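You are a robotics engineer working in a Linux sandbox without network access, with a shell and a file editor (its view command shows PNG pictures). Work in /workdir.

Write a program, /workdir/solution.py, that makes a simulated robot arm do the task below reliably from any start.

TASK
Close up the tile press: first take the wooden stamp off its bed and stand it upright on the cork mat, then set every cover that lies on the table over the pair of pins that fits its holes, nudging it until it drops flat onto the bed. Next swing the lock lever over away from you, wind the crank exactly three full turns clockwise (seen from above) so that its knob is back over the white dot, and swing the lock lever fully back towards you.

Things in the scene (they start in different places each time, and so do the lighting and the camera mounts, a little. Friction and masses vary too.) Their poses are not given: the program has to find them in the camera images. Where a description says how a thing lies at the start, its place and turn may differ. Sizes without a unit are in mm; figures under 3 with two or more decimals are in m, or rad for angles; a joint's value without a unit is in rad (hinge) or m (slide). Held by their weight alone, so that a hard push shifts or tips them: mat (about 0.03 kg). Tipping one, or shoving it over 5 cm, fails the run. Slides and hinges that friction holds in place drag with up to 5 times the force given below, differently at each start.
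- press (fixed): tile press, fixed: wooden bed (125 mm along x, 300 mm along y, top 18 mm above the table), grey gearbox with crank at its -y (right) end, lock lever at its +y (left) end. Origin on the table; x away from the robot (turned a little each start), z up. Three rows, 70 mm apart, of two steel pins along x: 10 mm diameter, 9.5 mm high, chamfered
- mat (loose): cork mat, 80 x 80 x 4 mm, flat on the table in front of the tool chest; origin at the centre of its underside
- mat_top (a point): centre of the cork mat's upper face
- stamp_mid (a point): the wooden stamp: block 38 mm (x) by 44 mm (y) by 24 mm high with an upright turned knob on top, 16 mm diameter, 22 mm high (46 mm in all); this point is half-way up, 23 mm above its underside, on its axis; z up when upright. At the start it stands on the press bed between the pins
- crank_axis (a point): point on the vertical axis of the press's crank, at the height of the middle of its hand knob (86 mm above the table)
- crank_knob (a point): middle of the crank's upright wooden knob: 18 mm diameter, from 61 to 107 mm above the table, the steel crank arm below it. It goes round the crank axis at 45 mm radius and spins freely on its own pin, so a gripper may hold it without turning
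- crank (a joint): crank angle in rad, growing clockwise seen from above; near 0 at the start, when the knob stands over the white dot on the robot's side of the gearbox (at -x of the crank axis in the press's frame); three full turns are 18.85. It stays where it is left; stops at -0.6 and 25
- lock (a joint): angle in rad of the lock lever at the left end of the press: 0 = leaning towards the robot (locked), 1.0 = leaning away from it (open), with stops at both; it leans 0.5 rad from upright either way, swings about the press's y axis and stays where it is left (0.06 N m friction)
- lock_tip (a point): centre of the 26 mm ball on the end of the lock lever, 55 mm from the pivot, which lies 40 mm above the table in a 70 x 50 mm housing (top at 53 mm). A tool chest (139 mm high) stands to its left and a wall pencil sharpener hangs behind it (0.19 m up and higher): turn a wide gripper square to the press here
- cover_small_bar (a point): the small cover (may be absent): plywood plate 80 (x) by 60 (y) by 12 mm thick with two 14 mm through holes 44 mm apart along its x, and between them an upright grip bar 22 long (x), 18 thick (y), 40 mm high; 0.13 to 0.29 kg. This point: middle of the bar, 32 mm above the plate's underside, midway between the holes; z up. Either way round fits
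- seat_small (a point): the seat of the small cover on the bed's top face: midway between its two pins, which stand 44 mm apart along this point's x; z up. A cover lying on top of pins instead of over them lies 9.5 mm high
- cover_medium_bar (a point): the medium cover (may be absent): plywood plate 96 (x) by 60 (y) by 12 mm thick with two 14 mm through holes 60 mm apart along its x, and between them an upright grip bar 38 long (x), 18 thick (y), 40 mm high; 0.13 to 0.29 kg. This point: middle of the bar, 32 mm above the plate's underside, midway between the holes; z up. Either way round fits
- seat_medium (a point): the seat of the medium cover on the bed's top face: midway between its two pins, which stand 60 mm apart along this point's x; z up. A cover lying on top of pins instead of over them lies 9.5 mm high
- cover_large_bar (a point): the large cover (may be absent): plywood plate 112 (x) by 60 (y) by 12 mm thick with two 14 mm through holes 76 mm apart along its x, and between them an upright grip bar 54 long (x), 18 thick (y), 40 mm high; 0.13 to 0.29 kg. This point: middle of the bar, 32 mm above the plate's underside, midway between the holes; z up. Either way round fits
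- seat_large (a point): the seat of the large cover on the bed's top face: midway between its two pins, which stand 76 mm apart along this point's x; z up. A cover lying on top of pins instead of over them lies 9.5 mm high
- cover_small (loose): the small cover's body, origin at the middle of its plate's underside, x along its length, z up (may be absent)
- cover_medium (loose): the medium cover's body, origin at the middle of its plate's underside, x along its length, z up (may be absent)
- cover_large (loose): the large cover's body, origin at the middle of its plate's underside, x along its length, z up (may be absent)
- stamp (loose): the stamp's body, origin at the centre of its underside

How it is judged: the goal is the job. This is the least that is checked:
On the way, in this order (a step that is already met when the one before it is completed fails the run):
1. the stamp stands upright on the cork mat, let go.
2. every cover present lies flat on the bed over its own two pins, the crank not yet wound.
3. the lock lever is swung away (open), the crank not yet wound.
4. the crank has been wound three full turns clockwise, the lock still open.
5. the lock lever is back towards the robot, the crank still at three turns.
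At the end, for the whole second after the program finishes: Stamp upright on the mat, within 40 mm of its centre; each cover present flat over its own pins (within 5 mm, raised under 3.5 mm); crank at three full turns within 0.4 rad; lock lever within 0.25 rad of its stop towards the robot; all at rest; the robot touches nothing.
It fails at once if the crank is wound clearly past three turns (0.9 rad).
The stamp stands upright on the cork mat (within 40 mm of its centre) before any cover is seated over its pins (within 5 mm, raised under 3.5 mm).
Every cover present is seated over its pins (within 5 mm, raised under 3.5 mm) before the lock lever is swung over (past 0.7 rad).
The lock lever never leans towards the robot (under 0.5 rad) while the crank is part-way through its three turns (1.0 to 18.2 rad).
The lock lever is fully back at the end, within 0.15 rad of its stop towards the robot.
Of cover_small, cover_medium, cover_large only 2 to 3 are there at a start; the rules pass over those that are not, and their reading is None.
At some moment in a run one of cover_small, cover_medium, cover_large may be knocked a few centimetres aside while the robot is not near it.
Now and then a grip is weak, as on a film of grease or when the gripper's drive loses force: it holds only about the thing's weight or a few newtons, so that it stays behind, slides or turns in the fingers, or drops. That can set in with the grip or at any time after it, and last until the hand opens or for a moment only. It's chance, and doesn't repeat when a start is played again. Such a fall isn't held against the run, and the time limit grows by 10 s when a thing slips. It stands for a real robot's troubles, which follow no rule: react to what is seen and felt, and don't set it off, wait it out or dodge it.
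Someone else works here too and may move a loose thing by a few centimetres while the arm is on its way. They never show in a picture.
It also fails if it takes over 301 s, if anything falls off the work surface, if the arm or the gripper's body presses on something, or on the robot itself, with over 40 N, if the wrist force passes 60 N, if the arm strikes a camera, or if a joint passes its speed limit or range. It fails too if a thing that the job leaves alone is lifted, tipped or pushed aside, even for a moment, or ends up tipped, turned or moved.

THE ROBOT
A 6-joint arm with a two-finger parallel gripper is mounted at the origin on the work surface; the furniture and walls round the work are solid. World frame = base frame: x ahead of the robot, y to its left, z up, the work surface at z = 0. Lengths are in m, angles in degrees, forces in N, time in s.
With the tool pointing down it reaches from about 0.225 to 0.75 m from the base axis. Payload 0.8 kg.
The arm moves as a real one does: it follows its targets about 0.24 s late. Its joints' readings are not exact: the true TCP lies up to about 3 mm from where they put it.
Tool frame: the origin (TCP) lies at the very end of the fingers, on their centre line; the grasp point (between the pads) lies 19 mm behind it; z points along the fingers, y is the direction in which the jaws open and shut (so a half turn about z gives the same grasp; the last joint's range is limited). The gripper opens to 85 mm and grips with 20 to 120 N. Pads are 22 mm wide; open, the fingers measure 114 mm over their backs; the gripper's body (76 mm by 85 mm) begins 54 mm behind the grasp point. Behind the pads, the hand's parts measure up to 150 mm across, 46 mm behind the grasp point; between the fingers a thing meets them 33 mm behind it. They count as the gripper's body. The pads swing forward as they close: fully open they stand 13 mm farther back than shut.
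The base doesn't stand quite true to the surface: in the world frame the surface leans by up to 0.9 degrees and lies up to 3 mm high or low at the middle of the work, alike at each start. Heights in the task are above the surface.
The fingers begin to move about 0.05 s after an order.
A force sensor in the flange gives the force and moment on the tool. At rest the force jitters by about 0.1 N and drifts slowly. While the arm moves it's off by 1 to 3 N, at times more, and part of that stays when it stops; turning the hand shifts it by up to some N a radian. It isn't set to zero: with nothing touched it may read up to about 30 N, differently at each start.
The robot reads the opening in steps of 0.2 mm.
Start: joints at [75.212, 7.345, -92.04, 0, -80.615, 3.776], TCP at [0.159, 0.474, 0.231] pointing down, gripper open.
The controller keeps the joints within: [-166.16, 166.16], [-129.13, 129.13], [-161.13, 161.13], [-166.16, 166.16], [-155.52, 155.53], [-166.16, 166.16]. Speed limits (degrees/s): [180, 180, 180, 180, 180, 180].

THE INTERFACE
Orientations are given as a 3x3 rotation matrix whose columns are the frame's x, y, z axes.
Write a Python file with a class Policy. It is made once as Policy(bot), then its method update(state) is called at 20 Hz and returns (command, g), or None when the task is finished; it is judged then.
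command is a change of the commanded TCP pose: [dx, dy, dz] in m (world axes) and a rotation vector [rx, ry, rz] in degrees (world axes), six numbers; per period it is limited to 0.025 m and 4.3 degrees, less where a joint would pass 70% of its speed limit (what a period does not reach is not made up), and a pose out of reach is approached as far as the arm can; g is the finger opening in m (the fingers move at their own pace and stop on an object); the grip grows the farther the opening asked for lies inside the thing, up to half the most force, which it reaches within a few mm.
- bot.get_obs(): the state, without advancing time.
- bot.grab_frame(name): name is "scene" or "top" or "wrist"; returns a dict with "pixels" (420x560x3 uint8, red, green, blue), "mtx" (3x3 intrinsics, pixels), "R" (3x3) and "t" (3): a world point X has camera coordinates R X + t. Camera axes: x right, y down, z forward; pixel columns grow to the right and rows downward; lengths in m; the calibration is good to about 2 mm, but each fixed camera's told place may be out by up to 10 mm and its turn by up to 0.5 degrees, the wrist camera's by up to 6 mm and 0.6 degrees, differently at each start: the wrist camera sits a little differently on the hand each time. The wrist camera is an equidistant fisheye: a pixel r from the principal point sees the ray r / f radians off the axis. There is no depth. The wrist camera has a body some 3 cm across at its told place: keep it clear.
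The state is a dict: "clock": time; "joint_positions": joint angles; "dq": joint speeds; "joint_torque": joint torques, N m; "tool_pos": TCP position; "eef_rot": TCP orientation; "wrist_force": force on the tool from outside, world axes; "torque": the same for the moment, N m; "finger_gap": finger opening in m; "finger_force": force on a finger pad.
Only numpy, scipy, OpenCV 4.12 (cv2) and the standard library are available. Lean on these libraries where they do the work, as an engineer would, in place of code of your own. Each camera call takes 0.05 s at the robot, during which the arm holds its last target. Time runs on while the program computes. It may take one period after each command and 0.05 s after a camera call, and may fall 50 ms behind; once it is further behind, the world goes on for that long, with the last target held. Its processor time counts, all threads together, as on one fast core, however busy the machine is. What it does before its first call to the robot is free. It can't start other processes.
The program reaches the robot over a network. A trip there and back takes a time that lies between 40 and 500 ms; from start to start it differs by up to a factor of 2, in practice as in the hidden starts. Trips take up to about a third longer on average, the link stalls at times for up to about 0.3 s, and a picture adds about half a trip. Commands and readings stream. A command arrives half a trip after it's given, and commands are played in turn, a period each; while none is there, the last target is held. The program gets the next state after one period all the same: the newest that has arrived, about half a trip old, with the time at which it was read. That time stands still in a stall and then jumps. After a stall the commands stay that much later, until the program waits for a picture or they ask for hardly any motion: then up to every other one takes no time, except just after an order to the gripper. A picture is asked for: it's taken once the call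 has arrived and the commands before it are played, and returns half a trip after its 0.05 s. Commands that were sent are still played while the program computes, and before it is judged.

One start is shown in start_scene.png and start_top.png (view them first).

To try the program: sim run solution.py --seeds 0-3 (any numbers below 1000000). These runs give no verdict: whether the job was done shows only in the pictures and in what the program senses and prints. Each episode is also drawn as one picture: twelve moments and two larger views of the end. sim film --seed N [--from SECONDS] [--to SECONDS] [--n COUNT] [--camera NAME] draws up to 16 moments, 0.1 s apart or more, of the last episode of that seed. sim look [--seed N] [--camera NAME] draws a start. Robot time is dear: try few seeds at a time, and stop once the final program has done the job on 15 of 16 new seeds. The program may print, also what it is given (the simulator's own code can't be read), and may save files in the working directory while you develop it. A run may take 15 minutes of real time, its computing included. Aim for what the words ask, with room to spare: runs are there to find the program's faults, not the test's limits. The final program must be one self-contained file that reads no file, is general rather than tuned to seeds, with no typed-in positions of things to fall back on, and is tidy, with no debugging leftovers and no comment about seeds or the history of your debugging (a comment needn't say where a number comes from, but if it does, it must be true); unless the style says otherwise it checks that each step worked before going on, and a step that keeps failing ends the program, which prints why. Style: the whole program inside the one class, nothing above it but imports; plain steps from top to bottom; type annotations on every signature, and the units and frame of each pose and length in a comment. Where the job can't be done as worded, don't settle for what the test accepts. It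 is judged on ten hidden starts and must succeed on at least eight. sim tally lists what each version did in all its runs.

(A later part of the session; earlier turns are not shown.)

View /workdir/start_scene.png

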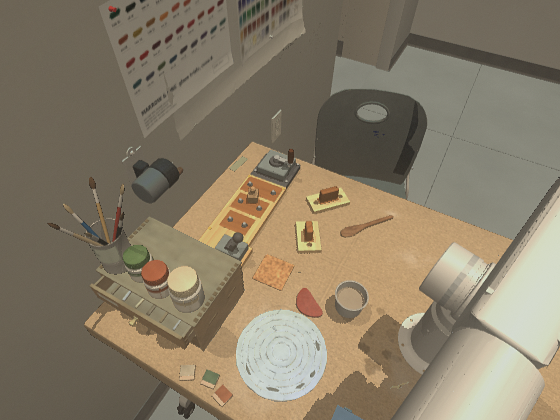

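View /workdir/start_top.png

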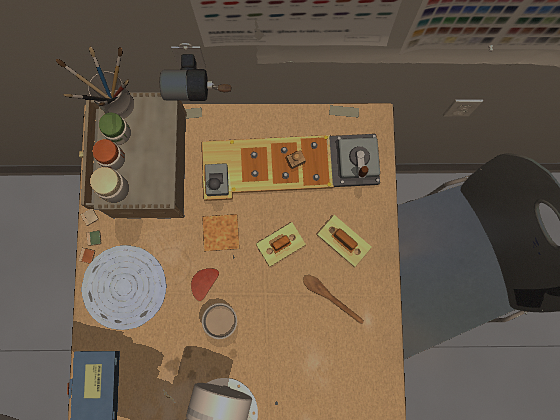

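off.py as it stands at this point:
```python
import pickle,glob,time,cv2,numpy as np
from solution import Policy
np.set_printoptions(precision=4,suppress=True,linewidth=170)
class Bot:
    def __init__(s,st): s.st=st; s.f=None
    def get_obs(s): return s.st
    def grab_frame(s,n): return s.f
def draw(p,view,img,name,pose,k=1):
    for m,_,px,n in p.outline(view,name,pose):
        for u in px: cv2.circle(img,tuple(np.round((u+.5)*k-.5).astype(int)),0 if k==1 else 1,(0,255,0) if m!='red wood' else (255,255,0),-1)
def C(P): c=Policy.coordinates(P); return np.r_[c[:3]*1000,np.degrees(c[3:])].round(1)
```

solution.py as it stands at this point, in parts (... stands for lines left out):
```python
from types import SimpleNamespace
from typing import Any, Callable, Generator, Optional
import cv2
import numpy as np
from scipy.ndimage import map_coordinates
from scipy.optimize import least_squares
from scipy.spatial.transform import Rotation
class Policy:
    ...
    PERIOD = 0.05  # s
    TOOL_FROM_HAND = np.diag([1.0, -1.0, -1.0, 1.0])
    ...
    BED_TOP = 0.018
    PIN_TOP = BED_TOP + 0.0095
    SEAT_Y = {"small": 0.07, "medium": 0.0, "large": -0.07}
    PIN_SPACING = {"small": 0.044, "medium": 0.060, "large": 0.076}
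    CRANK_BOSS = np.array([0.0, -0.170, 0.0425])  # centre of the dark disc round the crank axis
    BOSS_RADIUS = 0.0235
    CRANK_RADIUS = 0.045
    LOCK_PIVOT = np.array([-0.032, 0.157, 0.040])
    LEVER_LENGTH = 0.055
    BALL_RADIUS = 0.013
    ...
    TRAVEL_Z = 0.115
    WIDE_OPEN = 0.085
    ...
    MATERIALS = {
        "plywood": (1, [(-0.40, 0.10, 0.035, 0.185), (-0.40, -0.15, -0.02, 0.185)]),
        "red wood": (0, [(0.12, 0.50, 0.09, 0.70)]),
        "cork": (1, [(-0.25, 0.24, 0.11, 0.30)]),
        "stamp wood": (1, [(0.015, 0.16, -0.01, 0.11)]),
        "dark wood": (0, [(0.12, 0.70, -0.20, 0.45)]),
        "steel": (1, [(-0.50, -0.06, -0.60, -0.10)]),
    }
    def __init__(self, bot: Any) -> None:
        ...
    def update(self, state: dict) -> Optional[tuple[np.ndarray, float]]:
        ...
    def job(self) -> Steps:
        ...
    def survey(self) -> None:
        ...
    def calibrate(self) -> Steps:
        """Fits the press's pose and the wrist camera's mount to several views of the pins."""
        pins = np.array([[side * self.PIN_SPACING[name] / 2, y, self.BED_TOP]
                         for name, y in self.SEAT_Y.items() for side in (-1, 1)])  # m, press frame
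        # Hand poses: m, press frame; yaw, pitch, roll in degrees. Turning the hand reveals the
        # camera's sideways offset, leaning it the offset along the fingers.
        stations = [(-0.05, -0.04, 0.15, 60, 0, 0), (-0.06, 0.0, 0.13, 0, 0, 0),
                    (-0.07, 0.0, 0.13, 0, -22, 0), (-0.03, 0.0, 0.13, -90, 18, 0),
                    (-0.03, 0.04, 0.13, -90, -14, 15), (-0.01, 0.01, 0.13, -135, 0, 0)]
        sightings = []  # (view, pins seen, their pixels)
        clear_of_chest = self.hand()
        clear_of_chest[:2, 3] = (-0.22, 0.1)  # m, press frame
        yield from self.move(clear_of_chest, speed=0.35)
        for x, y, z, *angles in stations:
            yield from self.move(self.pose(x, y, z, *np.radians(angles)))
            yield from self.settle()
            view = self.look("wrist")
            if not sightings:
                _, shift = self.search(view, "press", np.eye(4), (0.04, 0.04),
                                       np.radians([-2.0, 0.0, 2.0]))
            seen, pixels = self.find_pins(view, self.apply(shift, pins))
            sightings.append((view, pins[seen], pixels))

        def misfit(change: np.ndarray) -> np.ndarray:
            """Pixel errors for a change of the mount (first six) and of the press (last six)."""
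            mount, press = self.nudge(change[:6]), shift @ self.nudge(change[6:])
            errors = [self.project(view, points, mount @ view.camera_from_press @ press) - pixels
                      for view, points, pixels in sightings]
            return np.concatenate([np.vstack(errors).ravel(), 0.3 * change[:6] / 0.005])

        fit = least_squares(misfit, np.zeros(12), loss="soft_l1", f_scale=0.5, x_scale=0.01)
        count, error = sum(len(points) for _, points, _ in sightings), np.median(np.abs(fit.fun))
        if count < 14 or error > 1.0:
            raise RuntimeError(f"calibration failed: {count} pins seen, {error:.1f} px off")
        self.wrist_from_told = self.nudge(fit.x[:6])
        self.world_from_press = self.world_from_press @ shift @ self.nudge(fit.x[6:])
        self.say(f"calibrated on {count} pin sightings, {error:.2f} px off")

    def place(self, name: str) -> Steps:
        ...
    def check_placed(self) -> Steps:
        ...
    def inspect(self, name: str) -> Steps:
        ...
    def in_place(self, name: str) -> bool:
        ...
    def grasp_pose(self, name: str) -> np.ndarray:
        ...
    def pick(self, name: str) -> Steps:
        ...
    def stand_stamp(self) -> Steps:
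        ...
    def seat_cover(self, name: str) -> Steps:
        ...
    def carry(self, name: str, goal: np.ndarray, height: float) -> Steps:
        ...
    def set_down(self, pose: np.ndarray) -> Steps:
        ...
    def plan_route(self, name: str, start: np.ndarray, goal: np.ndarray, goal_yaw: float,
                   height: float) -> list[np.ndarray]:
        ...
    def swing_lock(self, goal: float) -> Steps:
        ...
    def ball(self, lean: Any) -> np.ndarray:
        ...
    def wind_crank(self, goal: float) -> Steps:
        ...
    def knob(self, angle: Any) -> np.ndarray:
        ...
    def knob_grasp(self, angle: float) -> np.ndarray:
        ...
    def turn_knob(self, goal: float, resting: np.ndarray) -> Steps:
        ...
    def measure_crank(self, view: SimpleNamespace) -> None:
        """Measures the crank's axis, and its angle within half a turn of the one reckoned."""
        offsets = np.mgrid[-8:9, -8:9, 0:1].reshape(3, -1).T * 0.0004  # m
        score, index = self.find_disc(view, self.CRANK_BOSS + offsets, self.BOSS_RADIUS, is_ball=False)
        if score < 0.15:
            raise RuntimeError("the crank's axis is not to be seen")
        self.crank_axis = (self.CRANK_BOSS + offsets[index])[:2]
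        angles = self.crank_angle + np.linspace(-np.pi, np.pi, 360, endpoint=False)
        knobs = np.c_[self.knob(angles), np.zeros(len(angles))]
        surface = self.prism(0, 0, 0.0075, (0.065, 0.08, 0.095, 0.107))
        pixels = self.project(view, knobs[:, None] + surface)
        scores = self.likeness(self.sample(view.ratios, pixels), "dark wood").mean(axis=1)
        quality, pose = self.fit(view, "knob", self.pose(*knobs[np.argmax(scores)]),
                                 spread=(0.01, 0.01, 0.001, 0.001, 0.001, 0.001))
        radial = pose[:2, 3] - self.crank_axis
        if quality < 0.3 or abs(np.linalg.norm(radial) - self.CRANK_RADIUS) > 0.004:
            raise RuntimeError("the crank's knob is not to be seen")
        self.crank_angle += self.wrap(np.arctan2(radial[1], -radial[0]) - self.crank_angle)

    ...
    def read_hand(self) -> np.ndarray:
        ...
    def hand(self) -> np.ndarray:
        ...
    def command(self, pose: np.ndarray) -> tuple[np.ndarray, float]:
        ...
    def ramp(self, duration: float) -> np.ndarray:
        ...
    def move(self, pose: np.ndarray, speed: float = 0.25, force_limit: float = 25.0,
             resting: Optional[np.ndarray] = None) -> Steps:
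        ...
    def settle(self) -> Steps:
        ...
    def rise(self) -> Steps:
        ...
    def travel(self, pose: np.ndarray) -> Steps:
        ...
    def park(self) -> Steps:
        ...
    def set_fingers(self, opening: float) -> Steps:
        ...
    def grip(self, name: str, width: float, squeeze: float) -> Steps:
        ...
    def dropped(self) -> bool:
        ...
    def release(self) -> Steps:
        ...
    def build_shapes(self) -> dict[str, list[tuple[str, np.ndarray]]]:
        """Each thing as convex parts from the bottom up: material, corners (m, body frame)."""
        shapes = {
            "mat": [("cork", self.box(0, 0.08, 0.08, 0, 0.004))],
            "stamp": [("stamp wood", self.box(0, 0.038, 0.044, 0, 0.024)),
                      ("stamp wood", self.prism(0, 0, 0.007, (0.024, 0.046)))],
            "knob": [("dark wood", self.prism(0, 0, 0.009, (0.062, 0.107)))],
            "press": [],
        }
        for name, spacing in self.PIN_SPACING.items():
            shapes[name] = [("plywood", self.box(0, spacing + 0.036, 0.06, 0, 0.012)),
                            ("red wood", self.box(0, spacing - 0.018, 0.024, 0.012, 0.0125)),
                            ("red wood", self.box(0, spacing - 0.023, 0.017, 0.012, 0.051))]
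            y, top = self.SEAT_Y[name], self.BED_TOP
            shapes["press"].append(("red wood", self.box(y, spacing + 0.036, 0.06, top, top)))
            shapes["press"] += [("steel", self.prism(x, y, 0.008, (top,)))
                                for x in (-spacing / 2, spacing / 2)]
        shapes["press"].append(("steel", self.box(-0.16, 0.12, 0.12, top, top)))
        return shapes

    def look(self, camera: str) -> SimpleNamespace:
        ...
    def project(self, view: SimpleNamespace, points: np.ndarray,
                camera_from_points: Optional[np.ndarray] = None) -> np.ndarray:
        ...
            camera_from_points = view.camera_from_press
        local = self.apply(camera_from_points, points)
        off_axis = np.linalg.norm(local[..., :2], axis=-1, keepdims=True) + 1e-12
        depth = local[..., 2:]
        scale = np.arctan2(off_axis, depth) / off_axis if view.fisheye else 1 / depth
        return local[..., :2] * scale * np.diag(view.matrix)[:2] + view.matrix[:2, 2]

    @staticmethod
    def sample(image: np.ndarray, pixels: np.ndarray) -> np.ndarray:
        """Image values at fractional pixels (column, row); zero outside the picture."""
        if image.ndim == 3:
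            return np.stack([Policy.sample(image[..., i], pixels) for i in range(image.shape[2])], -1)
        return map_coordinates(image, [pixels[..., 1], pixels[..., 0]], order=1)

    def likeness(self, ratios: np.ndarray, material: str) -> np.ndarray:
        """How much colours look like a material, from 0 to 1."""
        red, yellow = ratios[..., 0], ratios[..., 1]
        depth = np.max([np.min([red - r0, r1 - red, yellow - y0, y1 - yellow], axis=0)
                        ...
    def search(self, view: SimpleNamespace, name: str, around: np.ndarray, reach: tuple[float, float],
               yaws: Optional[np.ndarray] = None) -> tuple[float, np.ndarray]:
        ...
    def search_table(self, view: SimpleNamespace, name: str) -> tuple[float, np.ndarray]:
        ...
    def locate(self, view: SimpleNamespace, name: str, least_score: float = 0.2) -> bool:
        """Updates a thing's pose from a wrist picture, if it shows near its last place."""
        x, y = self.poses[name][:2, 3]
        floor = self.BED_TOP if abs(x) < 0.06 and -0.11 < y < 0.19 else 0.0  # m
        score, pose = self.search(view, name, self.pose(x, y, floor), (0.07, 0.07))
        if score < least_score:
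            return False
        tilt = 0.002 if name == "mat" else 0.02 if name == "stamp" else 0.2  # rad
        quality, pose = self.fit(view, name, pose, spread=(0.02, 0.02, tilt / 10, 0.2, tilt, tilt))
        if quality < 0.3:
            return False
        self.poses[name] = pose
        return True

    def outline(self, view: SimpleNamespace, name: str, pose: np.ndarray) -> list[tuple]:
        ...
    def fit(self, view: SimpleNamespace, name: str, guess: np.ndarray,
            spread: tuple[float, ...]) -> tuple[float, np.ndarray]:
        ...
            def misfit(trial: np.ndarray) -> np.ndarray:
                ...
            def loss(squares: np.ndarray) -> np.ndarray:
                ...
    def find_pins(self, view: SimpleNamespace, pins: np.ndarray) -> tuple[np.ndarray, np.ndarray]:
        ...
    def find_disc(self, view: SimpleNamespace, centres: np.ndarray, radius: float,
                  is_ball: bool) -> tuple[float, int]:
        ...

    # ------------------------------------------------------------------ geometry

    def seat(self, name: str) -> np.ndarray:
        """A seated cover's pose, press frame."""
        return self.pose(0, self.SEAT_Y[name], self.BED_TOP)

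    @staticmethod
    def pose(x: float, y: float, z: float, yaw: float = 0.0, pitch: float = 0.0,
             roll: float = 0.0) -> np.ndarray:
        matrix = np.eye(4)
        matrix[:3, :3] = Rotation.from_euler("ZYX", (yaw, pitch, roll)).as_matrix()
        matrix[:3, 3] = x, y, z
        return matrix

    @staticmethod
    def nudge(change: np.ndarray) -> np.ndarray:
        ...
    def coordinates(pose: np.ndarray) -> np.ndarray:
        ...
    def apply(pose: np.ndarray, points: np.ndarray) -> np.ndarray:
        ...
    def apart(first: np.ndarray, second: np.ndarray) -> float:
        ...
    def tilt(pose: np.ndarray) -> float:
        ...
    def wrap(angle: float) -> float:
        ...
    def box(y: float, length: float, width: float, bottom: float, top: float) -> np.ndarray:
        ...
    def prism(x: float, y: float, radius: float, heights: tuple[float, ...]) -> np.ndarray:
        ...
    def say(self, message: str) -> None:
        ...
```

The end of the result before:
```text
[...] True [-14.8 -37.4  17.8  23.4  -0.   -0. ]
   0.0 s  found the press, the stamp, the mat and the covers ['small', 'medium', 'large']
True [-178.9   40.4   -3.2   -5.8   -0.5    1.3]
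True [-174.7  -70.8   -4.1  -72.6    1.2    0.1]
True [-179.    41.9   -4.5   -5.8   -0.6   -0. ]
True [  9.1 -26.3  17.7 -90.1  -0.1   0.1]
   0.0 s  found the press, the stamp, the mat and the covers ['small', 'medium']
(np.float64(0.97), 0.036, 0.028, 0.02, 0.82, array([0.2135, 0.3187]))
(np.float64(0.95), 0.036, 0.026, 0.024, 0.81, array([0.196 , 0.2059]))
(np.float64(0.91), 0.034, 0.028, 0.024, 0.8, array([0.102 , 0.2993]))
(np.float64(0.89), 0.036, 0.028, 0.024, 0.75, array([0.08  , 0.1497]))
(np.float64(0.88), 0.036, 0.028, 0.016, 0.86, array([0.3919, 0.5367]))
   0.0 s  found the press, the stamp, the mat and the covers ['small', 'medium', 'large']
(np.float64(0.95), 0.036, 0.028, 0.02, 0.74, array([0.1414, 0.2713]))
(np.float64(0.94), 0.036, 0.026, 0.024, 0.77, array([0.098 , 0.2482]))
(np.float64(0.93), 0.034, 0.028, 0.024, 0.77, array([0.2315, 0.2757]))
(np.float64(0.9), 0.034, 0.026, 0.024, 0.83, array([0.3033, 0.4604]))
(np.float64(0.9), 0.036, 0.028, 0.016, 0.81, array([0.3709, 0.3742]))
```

```bash
cd /workdir; python3 - <<'E'
s=open('solution.py').read()
s=s.replace('''            "stamp": [("stamp wood", self.box(0, 0.038, 0.044, 0, 0.024)),''','''            # The stamp's block as it shows in pictures, which is smaller than its stated size.
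            "stamp": [("stamp wood", self.box(0, 0.035, 0.027, 0, 0.024)),''')
s=s.replace('''        tilt = 0.002 if name == "mat" else 0.02 if name == "stamp" else 0.2  # rad
        quality, pose = self.fit(view, name, pose, spread=(0.02, 0.02, tilt / 10, 0.2, tilt, tilt))
        if quality < 0.3:
            return False
        self.poses[name] = pose
        return True
''','''        quality, best = self.fit(view, name, pose, spread=(0.02, 0.02, 0.0002, 0.2, 0.002, 0.002))
        if quality < 0.85 and name != "mat":
            # After a fall it may lie on pins or across an edge.
            askew_quality, askew = self.fit(view, name, pose, spread=(0.02, 0.02, 0.02, 0.2, 0.3, 0.3))
            if askew_quality > quality + 0.12 and (self.tilt(askew) > 0.06 or askew[2, 3] > floor + 0.004):
                quality, best = askew_quality, askew
        if quality < 0.3:
            return False
        self.poses[name] = best
        return True
''')
s=s.replace('''        surface = self.prism(0, 0, 0.0075, (0.065, 0.08, 0.095, 0.107))
        pixels = self.project(view, knobs[:, None] + surface)
        scores = self.likeness(self.sample(view.ratios, pixels), "dark wood").mean(axis=1)
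''','''        surface = self.prism(0, 0, 0.0075, (0.065, 0.08, 0.095, 0.107))  # m, about the knob's foot
        pixels = self.project(view, knobs[:, None] + surface)
        scores = self.likeness(self.sample(view.ratios, pixels), "dark wood").mean(axis=1)
''')
s=s.replace("self.nudge(change[:6]), shift @ self.nudge(change[6:])","self.pose(*change[:6]), shift @ self.pose(*change[6:])").replace("self.nudge(fit.x[:6])","self.pose(*fit.x[:6])").replace("self.nudge(fit.x[6:])","self.pose(*fit.x[6:])")
s=s.replace('''    @staticmethod
    def nudge(change: np.ndarray) -> np.ndarray:
        return Policy.pose(*change)

''','')
open('solution.py','w').write(s)
E
cat > dbg.py <<'E'

import pickle, os, time
Base=Policy
def C(P): c=Base.coordinates(P); return np.r_[c[:3]*1000,np.degrees(c[3:])].round(1)
class Policy(Base):
    def __init__(s,bot):
        np.set_printoptions(suppress=True,linewidth=200)
        s.log=[];s.fr=[];s.fits=[];s.txt=[]
        class B:
            def get_obs(_): return bot.get_obs()
            def grab_frame(_,n):
                f=bot.grab_frame(n); s.fr.append(dict(f,name=n,clock=s.state['clock'],wp=s.world_from_press,wt=s.wrist_from_told,tp=s.top_world_from_press,hand=s.hand(),poses=dict(s.poses))); return f
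        s.tag=len(os.listdir('data'))
        while True:
            try: os.mkdir(f'data/r{s.tag}'); break
            except FileExistsError: s.tag+=1
        print('tag',s.tag)
        super().__init__(B())
    def d(s,*a): s.txt.append(f"{s.state['clock']:.1f} #{len(s.fr)-1} "+' '.join(map(str,a)))
    def say(s,m): super().say(m); s.d('==',m)
    def fit(s,v,n,g,spread):
        q,P=super().fit(v,n,g,spread); s.fits.append((len(s.fr)-1,n,P)); s.d('fit',n,round(q,2),C(P),'from',C(g)); return q,P
    def search(s,v,n,*a):
        q,P=super().search(v,n,*a); s.d('search',n,round(q,2),C(P)); return q,P
    def find_disc(s,*a,**k):
        r=super().find_disc(*a,**k); s.d('disc',round(r[0],2),a[1][r[1]].round(4)); return r
    def move(s,*a,**k):
        r=yield from super().move(*a,**k)
        if not r: s.d('stopped',C(s.hand()),'to',C(a[0]))
        return r
    def calibrate(s):
        yield from super().calibrate(); s.d('cal',C(s.world_from_press),C(s.wrist_from_told))
    def update(s,st):
        s.log.append((dict(st),s.hand(),s.opening))
        try: r=super().update(st)
        except Exception:
            import traceback; print(traceback.format_exc()); r=None
        if r is None:
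            pickle.dump(dict(log=s.log,fr=s.fr,fits=s.fits,table=s.table_colour,wp=s.world_from_press),open(f'data/r{s.tag}/d.pkl','wb'))
            open(f'data/r{s.tag}/log.txt','w').write('\n'.join(s.txt)+'\n')
        return r
E
cat > x_touch.py <<'E'
    def job(s):
        s.survey(); yield from s.calibrate()
        s.opening=0.0
        yield from s.move(s.pose(0,.07,.06,-1.57)); yield from s.move(s.pose(0,.07,.026,-1.57),0.05); yield from s.settle()
        f0=s.state['wrist_force'].copy()
        for i in range(24):
            yield from s.move(s.pose(0,0,-.0005)@s.hand()); 
            for _ in range(8): yield np.zeros(6),0.0
            f=s.state['wrist_force']-f0; print(C(s.hand())[2],C(np.linalg.inv(s.world_from_press)@s.read_hand())[2],f.round(1))
            if f[2]>20: break
        yield from s.move(s.pose(0,0,.02)@s.hand(),force_limit=100); yield from s.rise()
        yield from s.place('stamp'); yield from s.place(s.covers[0])
E
cat solution.py dbg.py x_touch.py > dev.py; sim run dev.py --seeds 1; cat $(ls -dt data/r* | head -1)/log.txt
```

```text
seed 1: ran (95.3 s, 2.14 s of it while the program computed)
  peaks (forces smoothed over 0.04 s; joint_speed as a share of its limit): {'wrist_N': 16.87, 'joint_speed': 0.45}; upsets: ['cover_medium knocked at 34.6 s']
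  printed:
    tag 4
       0.0 s  found the press, the stamp, the mat and the covers ['small', 'medium']
      16.4 s  calibrated on 36 pin sightings, 0.16 px off
    25.5 25.8 [-0.4 -0.1  0. ]
    25.0 25.3 [-0.2  0.1 -0.7]
    24.5 24.8 [ 0.3  0.2 -0.5]
    24.0 24.3 [ 0.2  0.5 -0.2]
    23.5 23.8 [-0.4  0.8  0.1]
    23.0 23.3 [-0.5  1.1  0.4]
    22.5 22.8 [ 0.3  0.5 -0.1]
    22.0 22.3 [0.1 0.8 0.2]
    21.5 21.8 [-0.2  0.9 -0.3]
    21.0 21.3 [0.4 0.8 0.1]
    20.5 20.8 [-0.1  0.5 -0.1]
    20.0 20.3 [ 0.1  0.9 -0. ]
    19.5 19.8 [ 0.4  0.3 -0.3]
    19.0 19.3 [ 0.1  0.5 -0.6]
    18.5 18.8 [0.4 0.9 0. ]
    18.0 18.3 [-0.   0.8 -0.2]
    17.5 17.8 [ 0.3  1.1 -0.5]
    17.0 17.3 [-0.2  1.  -0.3]
    16.5 16.8 [-0.2  1.1 -0.1]
    16.0 16.4 [-0.9  0.9  1.2]
    15.5 16.4 [-3.5  1.6  6.7]
    15.0 16.4 [-4.   1.8  9.9]
    14.5 16.4 [-5.   1.2 13. ]
    14.0 16.3 [-5.4  2.  16. ]
      44.0 s  stamp: missed, the fingers closed to 12.0 mm
      53.3 s  stamp: slipped out of the fingers
      60.9 s  stamp: missed, the fingers closed to 12.0 mm
      68.9 s  stamp: missed, the fingers closed to 12.0 mm
      76.9 s  stamp: missed, the fingers closed to 12.0 mm
      84.6 s  stamp: missed, the fingers closed to 12.0 mm
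      92.3 s  stamp: missed, the fingers closed to 12.0 mm
    Giving up: stamp: still not in place after several tries
seed 1 drawn, picture: /workdir/pics/film_5_1.png
1 run
0.0 #0 search press 0.79 [ 554. -142.    0.    4.    0.    0.]
0.0 #1 search mat 0.9 [-154.  160.    0.  -90.    0.    0.]
0.0 #1 search small 0.86 [-142.   38.    0.  -45.    0.    0.]
0.0 #1 search medium 0.86 [-128.  -86.    0.  -90.    0.    0.]
0.0 #1 search large 0.64 [-128.  -86.    0.  -90.    0.    0.]
0.0 #1 search stamp 0.76 [ -8.  -40.   18.  -67.5   0.    0. ]
0.0 #1 == found the press, the stamp, the mat and the covers ['small', 'medium']
5.2 #2 search press 0.68 [  0. -12.   0.   2.   0.   0.]
16.4 #7 == calibrated on 36 pin sightings, 0.16 px off
16.4 #7 cal [ 560.5 -154.7   -1.1    4.9    0.6    0.1] [-4.   2.5  0.8 -0.4 -0.1  0. ]
38.8 #8 search stamp 0.81 [ -6.  -40.   18.  -67.5   0.    0. ]
38.8 #8 fit stamp 0.96 [ -7.8 -40.1  18.  -68.1   0.    0. ] from [ -6.  -40.   18.  -67.5   0.    0. ]
38.8 #8 search mat 0.27 [-150.   166.     0.   -82.5    0.     0. ]
38.8 #8 search medium 0.6 [-160.  -44.    0.   75.    0.    0.]
38.8 #8 fit medium 0.85 [-160.   -43.5   -0.1   73.8   -0.     0. ] from [-160.  -44.    0.   75.    0.    0.]
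38.8 #8 fit medium 0.91 [-160.8  -43.    -2.1   73.4   -0.8    1.4] from [-160.  -44.    0.   75.    0.    0.]
38.8 #8 search small 0.76 [-144.   50.    0.  -45.    0.    0.]
38.8 #8 fit small 0.89 [-142.8   48.3   -0.1  -43.6   -0.     0. ] from [-144.   50.    0.  -45.    0.    0.]
40.5 #9 search stamp 0.78 [ -7.8 -40.1  18.  -60.    0.    0. ]
40.5 #9 fit stamp 0.88 [ -7.8 -40.2  18.  -67.9   0.    0. ] from [ -7.8 -40.1  18.  -60.    0.    0. ]
44.0 #9 == stamp: missed, the fingers closed to 12.0 mm
46.8 #10 search stamp 0.8 [ -5.8 -40.2  18.  -67.5   0.    0. ]
46.8 #10 fit stamp 0.98 [ -7.5 -40.3  18.  -68.    0.    0. ] from [ -5.8 -40.2  18.  -67.5   0.    0. ]
46.8 #10 search mat 0.27 [-148.   166.     0.   -82.5    0.     0. ]
46.8 #10 search medium 0.67 [-162.   -43.5    0.    75.     0.     0. ]
46.8 #10 fit medium 0.84 [-160.   -43.5   -0.1   73.8   -0.     0. ] from [-162.   -43.5    0.    75.     0.     0. ]
46.8 #10 fit medium 0.91 [-160.8  -43.    -2.3   73.5   -0.7    1.4] from [-162.   -43.5    0.    75.     0.     0. ]
46.8 #10 search small 0.74 [-142.8   50.3    0.   -45.     0.     0. ]
46.8 #10 fit small 0.86 [-142.8   48.4   -0.1  -43.6   -0.     0. ] from [-142.8   50.3    0.   -45.     0.     0. ]
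48.5 #11 search stamp 0.77 [ -7.5 -40.3  18.  -60.    0.    0. ]
48.5 #11 fit stamp 0.89 [ -7.6 -40.4  18.  -68.1   0.    0. ] from [ -7.5 -40.3  18.  -60.    0.    0. ]
53.3 #11 == stamp: slipped out of the fingers
55.7 #12 search stamp 0.82 [ -7.6 -40.4  18.  -60.    0.    0. ]
55.7 #12 fit stamp 0.97 [ -7.5 -40.4  18.  -62.8   0.    0. ] from [ -7.6 -40.4  18.  -60.    0.    0. ]
55.7 #12 search mat 0.26 [-146.  168.    0.  -75.    0.    0.]
55.7 #12 search medium 0.67 [-162.   -43.5    0.    75.     0.     0. ]
55.7 #12 fit medium 0.85 [-160.   -43.5   -0.1   73.9   -0.     0. ] from [-162.   -43.5    0.    75.     0.     0. ]
55.7 #12 search small 0.74 [-142.8   50.4    0.   -45.     0.     0. ]
55.7 #12 fit small 0.88 [-142.8   48.3   -0.1  -43.6   -0.     0. ] from [-142.8   50.4    0.   -45.     0.     0. ]
57.4 #13 search stamp 0.79 [ -7.5 -40.4  18.  -60.    0.    0. ]
57.4 #13 fit stamp 0.87 [ -7.4 -40.5  18.  -63.1   0.    0. ] from [ -7.5 -40.4  18.  -60.    0.    0. ]
60.9 #13 == stamp: missed, the fingers closed to 12.0 mm
63.7 #14 search stamp 0.82 [ -5.4 -40.5  18.  -60.    0.    0. ]
63.7 #14 fit stamp 0.95 [ -7.3 -40.6  18.  -62.8  -0.    0. ] from [ -5.4 -40.5  18.  -60.    0.    0. ]
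63.7 #14 search mat 0.27 [-146.  170.    0.  -75.    0.    0.]
63.7 #14 search medium 0.67 [-162.   -43.5    0.    75.     0.     0. ]
63.7 #14 fit medium 0.83 [-160.   -43.6   -0.1   73.9   -0.     0. ] from [-162.   -43.5    0.    75.     0.     0. ]
63.7 #14 fit medium 0.91 [-160.8  -43.    -2.2   73.6   -0.7    1.4] from [-162.   -43.5    0.    75.     0.     0. ]
63.7 #14 search small 0.74 [-142.8   50.3    0.   -45.     0.     0. ]
63.7 #14 fit small 0.86 [-142.7   48.4   -0.1  -43.6   -0.     0. ] from [-142.8   50.3    0.   -45.     0.     0. ]
65.3 #15 search stamp 0.78 [ -7.3 -40.6  18.  -60.    0.    0. ]
65.3 #15 fit stamp 0.88 [ -7.3 -40.8  18.  -63.1   0.    0. ] from [ -7.3 -40.6  18.  -60.    0.    0. ]
68.9 #15 == stamp: missed, the fingers closed to 12.0 mm
71.4 #16 search stamp 0.81 [ -7.3 -40.8  18.  -60.    0.    0. ]
71.4 #16 fit stamp 0.96 [ -7.1 -40.9  18.  -63.1   0.    0. ] from [ -7.3 -40.8  18.  -60.    0.    0. ]
71.4 #16 search mat 0.28 [-148.   166.     0.   -82.5    0.     0. ]
71.4 #16 search medium 0.66 [-162.   -43.6    0.    75.     0.     0. ]
71.4 #16 fit medium 0.82 [-160.   -43.6   -0.1   73.8   -0.     0. ] from [-162.   -43.6    0.    75.     0.     0. ]
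71.4 #16 fit medium 0.93 [-161.   -42.9   -2.7   73.3   -0.8    1.4] from [-162.   -43.6    0.    75.     0.     0. ]
71.4 #16 search small 0.74 [-142.7   50.4    0.   -45.     0.     0. ]
71.4 #16 fit small 0.88 [-142.7   48.3   -0.1  -43.6   -0.     0. ] from [-142.7   50.4    0.   -45.     0.     0. ]
73.3 #17 search stamp 0.79 [ -7.1 -40.9  18.  -60.    0.    0. ]
73.3 #17 fit stamp 0.88 [ -7. -41.  18. -63.  -0.   0.] from [ -7.1 -40.9  18.  -60.    0.    0. ]
76.9 #17 == stamp: missed, the fingers closed to 12.0 mm
79.3 #18 search stamp 0.81 [ -7. -41.  18. -60.   0.   0.]
79.3 #18 fit stamp 0.97 [ -6.9 -41.   18.  -62.3   0.    0. ] from [ -7. -41.  18. -60.   0.   0.]
79.3 #18 search mat 0.28 [-148.  168.    0.  -75.    0.    0.]
79.3 #18 search medium 0.66 [-162.   -43.6    0.    75.     0.     0. ]
79.3 #18 fit medium 0.83 [-159.9  -43.6   -0.1   73.9   -0.     0. ] from [-162.   -43.6    0.    75.     0.     0. ]
79.3 #18 fit medium 0.93 [-160.9  -43.    -2.4   73.5   -0.7    1.4] from [-162.   -43.6    0.    75.     0.     0. ]
79.3 #18 search small 0.74 [-142.7   50.3    0.   -45.     0.     0. ]
79.3 #18 fit small 0.87 [-142.7   48.3   -0.1  -43.5   -0.     0. ] from [-142.7   50.3    0.   -45.     0.     0. ]
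81.0 #19 search stamp 0.79 [ -6.9 -41.   18.  -60.    0.    0. ]
81.0 #19 fit stamp 0.89 [ -6.8 -41.2  18.  -63.    0.    0. ] from [ -6.9 -41.   18.  -60.    0.    0. ]
84.6 #19 == stamp: missed, the fingers closed to 12.0 mm
87.0 #20 search stamp 0.8 [ -6.8 -41.2  18.  -60.    0.    0. ]
87.0 #20 fit stamp 0.96 [ -6.5 -41.3  18.  -62.6  -0.    0. ] from [ -6.8 -41.2  18.  -60.    0.    0. ]
87.0 #20 search mat 0.28 [-148.   166.     0.   -82.5    0.     0. ]
87.0 #20 search medium 0.67 [-161.9  -43.6    0.    75.     0.     0. ]
87.0 #20 fit medium 0.82 [-159.9  -43.6   -0.1   73.9   -0.     0. ] from [-161.9  -43.6    0.    75.     0.     0. ]
87.0 #20 fit medium 0.92 [-160.9  -42.9   -2.6   73.4   -0.8    1.4] from [-161.9  -43.6    0.    75.     0.     0. ]
87.0 #20 search small 0.74 [-142.7   50.3    0.   -45.     0.     0. ]
87.0 #20 fit small 0.87 [-142.7   48.3   -0.1  -43.5   -0.     0. ] from [-142.7   50.3    0.   -45.     0.     0. ]
88.8 #21 search stamp 0.78 [ -6.5 -41.3  18.  -60.    0.    0. ]
88.8 #21 fit stamp 0.86 [ -6.5 -41.4  18.  -62.6   0.    0. ] from [ -6.5 -41.3  18.  -60.    0.    0. ]
92.3 #21 == stamp: missed, the fingers closed to 12.0 mm
```

```bash
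cd /workdir; cat > t5.py <<'E'
from off import *
from scipy.optimize import least_squares
import sys
def load(tag):
    D=pickle.load(open(f'data/r{tag}/d.pkl','rb')); b=Bot(D['log'][0][0]); p=Policy(b); p.table_colour=D['table']
    def view(i):
        f=D['fr'][i]; b.f=f; p.world_from_press=f['wp']; p.wrist_from_told=f['wt']; p.top_world_from_press=f['tp']; p.poses=dict(f['poses']); return p.look(f['name'])
    return D,p,view
if __name__=='__main__':
  for tag in sys.argv[1:]:
    D,p,view=load(tag)
    pins=np.array([[s*p.PIN_SPACING[n]/2,y,.018] for n,y in p.SEAT_Y.items() for s in(-1,1)])
    S=[]
    for i in range(2,8):
        D['fr'][i]['wp']=D['wp']; v=view(i); seen,px=p.find_pins(v,pins); S.append((v,pins[seen],px)); 
    K=S[0][0].matrix.copy()
    for free in (0,1,2):
        def res(x):
            e=[]
            for v,P,px in S:
                v.matrix=K.copy(); v.matrix[0,0]*=1+x[12]*(free>0); v.matrix[1,1]*=1+x[12]*(free>0); v.matrix[:2,2]+=x[13:15]*100*(free>1)
                e.append(p.project(v,P,p.pose(*x[:6])@v.camera_from_press@p.pose(*x[6:12]))-px)
            return np.r_[np.vstack(e).ravel(),.3*x[:6]/.005,.1*x[12:]]
        r=least_squares(res,np.zeros(15),loss='soft_l1',f_scale=.5,x_scale=.01); print(free,C(p.pose(*r.x[:6])),C(p.pose(*r.x[6:12])),r.x[12:],np.std(r.fun).round(3))
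    if tag=='4':
      for st,h,g in D['log']:
        if 49.8<st['clock']<53.5 or 42.5<st['clock']<44.5: print(st['clock'],C(h)[2],round(g,4),round(st['finger_gap'],4),round(st['finger_force'],1),st['wrist_force'].round(1))
      cv2.imwrite('m.png',cv2.resize(D['fr'][9]['pixels'][180:400,130:370,::-1],None,fx=4,fy=4,interpolation=cv2.INTER_CUBIC))
E
python3 t5.py 4
```

View /workdir/m.png

```text
0 [-4.   2.5  0.8 -0.4 -0.1  0. ] [-0. -0.  0. -0. -0. -0.] [0. 0. 0.] 0.25
1 [-4.   2.5  1.7 -0.4 -0.1  0. ] [ 0. -0. -0. -0.  0.  0.] [0.0033 0.     0.    ] 0.25
2 [-4.1  2.1  2.  -0.4 -0.1  0.1] [-0. -0. -0. -0.  0.  0.] [0.0045 0.0029 0.0097] 0.249
42.5583 52.0 0.038 0.0379 0.0 [-1.7 -5.3 -5. ]
42.6 50.0 0.038 0.0379 0.0 [-1.6 -5.2 -4.8]
42.65 48.3 0.038 0.0379 0.0 [-1.5 -5.5 -4.7]
42.7083 47.0 0.038 0.0379 0.0 [-1.4 -5.5 -4.8]
42.75 46.0 0.038 0.0379 0.0 [-1.5 -5.7 -4.9]
42.8083 45.3 0.038 0.0379 0.0 [-0.7 -5.8 -5.2]
42.8583 45.0 0.038 0.0379 0.0 [-1.8 -5.4 -4.9]
42.9 45.0 0.038 0.0379 0.0 [-1.3 -5.1 -5. ]
42.9583 45.0 0.038 0.0379 0.0 [-0.9 -5.4 -4.8]
43.0 45.0 0.038 0.0379 0.0 [-1.  -5.7 -4.7]
43.05 45.0 0.038 0.0379 0.0 [-1.3 -5.8 -4.7]
43.1 45.0 0.038 0.0379 0.0 [-1.6 -5.2 -4.9]
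43.15 45.0 0.038 0.0379 0.0 [-1.7 -5.  -4.5]
43.2083 45.0 0.038 0.0379 0.0 [-1.2 -4.6 -4.9]
43.2333 45.0 0.038 0.0379 0.0 [-1.6 -4.9 -4.8]
43.3 45.0 0.038 0.0379 0.0 [-1.2 -4.6 -4.9]
43.35 45.0 0.038 0.0379 0.0 [-1.4 -5.2 -4.9]
43.4 45.0 0.038 0.0379 0.0 [-1.6 -5.2 -4.9]
43.45 45.0 0.008 0.0379 0.0 [-1.1 -5.  -5.5]
43.5 45.0 0.008 0.0379 0.0 [-0.9 -5.3 -4.8]
43.55 45.0 0.008 0.0379 0.0 [-1.  -5.  -5.3]
43.6 45.0 0.008 0.0379 0.0 [-0.9 -5.3 -5.2]
43.65 45.0 0.008 0.0365 0.0 [-0.7 -5.2 -5.1]
43.7 45.0 0.008 0.0296 0.0 [-0.8 -5.4 -5.3]
43.75 45.0 0.008 0.0223 0.0 [-0.8 -5.4 -5.5]
43.8 45.0 0.008 0.0148 6.3 [-2.1 -4.9 -4. ]
43.85 45.0 0.008 0.012 58.5 [-0.5 -4.7  1.7]
43.9 45.0 0.008 0.012 58.5 [-1.1 -5.3  1.6]
43.9417 45.0 0.008 0.012 58.5 [-1.3 -4.9  2.2]
44.0 45.0 0.008 0.012 58.5 [-1.2 -5.   1.9]
44.05 45.0 0.008 0.012 58.5 [-1.4 -4.9  2.1]
44.0917 45.0 0.008 0.012 58.5 [-1.2 -4.8  2.2]
44.1417 45.0 0.008 0.012 58.5 [-1.  -5.   1.7]
44.1917 45.0 0.008 0.012 58.5 [-1.4 -5.1  2.3]
44.2333 45.0 0.008 0.012 58.5 [-1.2 -5.1  1.8]
44.2917 45.0 0.008 0.012 58.5 [-1.4 -5.1  1.7]
44.35 45.0 0.008 0.012 58.5 [-1.4 -4.9  1.6]
44.4 45.0 0.008 0.012 58.5 [-1.1 -4.9  2.1]
44.45 45.0 0.034 0.012 58.5 [-1.2 -4.8  1.9]
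49.8417 77.8 0.038 0.0379 0.0 [-0.6 -5.9 -4.2]
49.8917 76.3 0.038 0.0379 0.0 [-1.1 -5.8 -4.5]
49.9417 74.4 0.038 0.0379 0.0 [-1.4 -5.7 -4.3]
49.9917 72.5 0.038 0.0379 0.0 [-1.4 -5.4 -4.7]
50.05 70.6 0.038 0.0379 0.0 [-1.4 -5.7 -4.4]
50.0917 68.7 0.038 0.0379 0.0 [-1.  -5.4 -4.2]
50.1417 66.8 0.038 0.0379 0.0 [-1.3 -5.5 -3.8]
50.1917 64.9 0.038 0.0379 0.0 [-1.4 -5.7 -4.5]
50.2417 63.0 0.038 0.0379 0.0 [-0.7 -5.4 -4.9]
50.2917 61.1 0.038 0.0379 0.0 [-2.  -4.8 -4.5]
50.3333 59.2 0.038 0.0379 0.0 [-1.5 -5.2 -4.4]
50.3917 57.3 0.038 0.0379 0.0 [-0.5 -5.4 -3.7]
50.4417 55.4 0.038 0.0379 0.0 [-1.7 -5.6 -4.1]
50.5 53.5 0.038 0.0379 0.0 [-0.9 -6.  -3.8]
50.5333 51.6 0.038 0.0379 0.0 [-0.7 -5.6 -4.2]
50.5917 49.7 0.038 0.0379 0.0 [-1.  -6.4 -4.2]
50.6417 48.2 0.038 0.0379 0.0 [-1.3 -5.5 -4.8]
50.7 46.9 0.038 0.0379 0.0 [-1.1 -5.3 -4.3]
50.7417 45.9 0.038 0.0379 0.0 [-0.9 -6.2 -4.4]
50.7917 45.3 0.038 0.0379 0.0 [-0.9 -5.2 -4.5]
50.8417 45.0 0.038 0.0379 0.0 [-1.3 -5.5 -5. ]
50.8917 45.0 0.038 0.0379 0.0 [-0.7 -5.1 -4.1]
50.9417 45.0 0.038 0.0379 0.0 [-0.9 -5.  -4.4]
50.9917 45.0 0.038 0.0379 0.0 [-1.4 -5.1 -4.1]
51.0417 45.0 0.038 0.0379 0.0 [-1.1 -5.3 -4.2]
51.0917 45.0 0.038 0.0379 0.0 [-0.7 -4.8 -4.7]
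51.1417 45.0 0.038 0.0379 0.0 [-1.2 -5.5 -5.4]
51.1833 45.0 0.038 0.0379 0.0 [-1.5 -5.4 -5.2]
51.2417 45.0 0.038 0.0379 0.0 [-1.4 -5.6 -5.2]
51.2833 45.0 0.038 0.0379 0.0 [-1.4 -5.5 -4.9]
51.3417 45.0 0.038 0.0379 0.0 [-1.5 -5.4 -5. ]
51.3917 45.0 0.008 0.0379 0.0 [-1.5 -5.3 -4.9]
51.4417 45.0 0.008 0.0379 0.0 [-1.7 -5.  -4.7]
51.4917 45.0 0.008 0.0379 0.0 [-1.6 -5.3 -5. ]
51.5417 45.0 0.008 0.0379 0.0 [-1.4 -5.2 -4.9]
51.5917 45.0 0.008 0.0365 0.0 [-1.4 -5.3 -5.2]
51.6417 45.0 0.008 0.0296 0.0 [-1.5 -5.4 -5.2]
51.6917 45.0 0.008 0.0223 0.0 [-1.4 -5.4 -4.9]
51.7417 45.0 0.008 0.0148 6.3 [-2.6 -4.6 -3.7]
51.7917 45.0 0.008 0.012 58.5 [-1.9 -4.2  1.8]
51.8417 45.0 0.008 0.012 58.5 [-1.4 -4.6  2.4]
51.8917 45.0 0.008 0.012 58.5 [-1.6 -4.2  1.9]
51.95 45.0 0.008 0.012 58.6 [-1.3 -4.7 -0.4]
51.9917 45.0 0.008 0.0132 23.4 [-1.  -4.8 -4. ]
52.0417 45.0 0.008 0.0148 4.3 [-0.5 -5.4 -5.2]
52.0917 45.0 0.008 0.015 2.9 [-1.2 -5.6 -4.5]
52.1417 45.0 0.008 0.0151 2.6 [-1.2 -5.4 -4.4]
52.1917 45.0 0.008 0.0151 2.6 [-1.1 -5.4 -4.4]
52.2417 45.0 0.008 0.0151 2.6 [-1.2 -5.5 -4.6]
52.2917 45.8 0.008 0.0151 2.6 [-1.3 -5.4 -4.8]
52.3417 47.4 0.008 0.0151 2.6 [-0.9 -5.3 -4.7]
52.3917 49.8 0.008 0.0151 2.6 [-1.  -5.5 -4.7]
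52.4417 53.0 0.008 0.0151 2.6 [-0.8 -5.3 -4.7]
52.4917 57.0 0.008 0.0151 2.6 [-1.  -5.5 -4.7]
52.5417 61.0 0.008 0.0151 2.6 [-1.  -5.7 -4.4]
52.5917 64.2 0.008 0.0151 2.6 [-1.  -5.5 -4.6]
52.6417 66.6 0.008 0.0151 2.6 [-1.1 -5.7 -5.2]
52.7 68.2 0.008 0.0151 2.5 [-1.7 -5.1 -5.3]
52.7417 69.0 0.008 0.0151 2.4 [-1.6 -5.1 -5.7]
52.8 69.0 0.008 0.0151 2.4 [-1.4 -5.1 -5.2]
52.8417 69.0 0.008 0.0151 2.3 [-1.4 -4.8 -5.7]
52.9 69.0 0.008 0.0151 1.8 [-1.8 -4.9 -5.3]
52.9417 69.0 0.008 0.0115 2.8 [-2.  -4.5 -2.2]
52.9917 69.0 0.008 0.0082 0.0 [-1.1 -5.  -5.1]
53.0417 69.0 0.008 0.008 0.0 [-1.2 -5.1 -4.7]
53.0917 69.0 0.008 0.008 0.0 [-1.2 -4.8 -4.9]
53.1417 69.0 0.008 0.008 0.0 [-1.4 -5.  -5. ]
53.1917 69.0 0.008 0.008 0.0 [-0.9 -5.1 -5.4]
53.25 69.0 0.008 0.008 0.0 [-1.2 -4.6 -5.1]
53.2917 69.0 0.008 0.008 0.0 [-1.4 -5.2 -4.6]
53.3417 69.0 0.008 0.008 0.0 [-1.2 -5.6 -4.7]
53.4 69.0 0.008 0.008 0.0 [-1.7 -5.1 -5.1]
53.4417 69.0 0.008 0.008 0.0 [-1.7 -5.2 -5.3]
53.4917 69.0 0.008 0.008 0.0 [-1.5 -5.3 -4.7]
```

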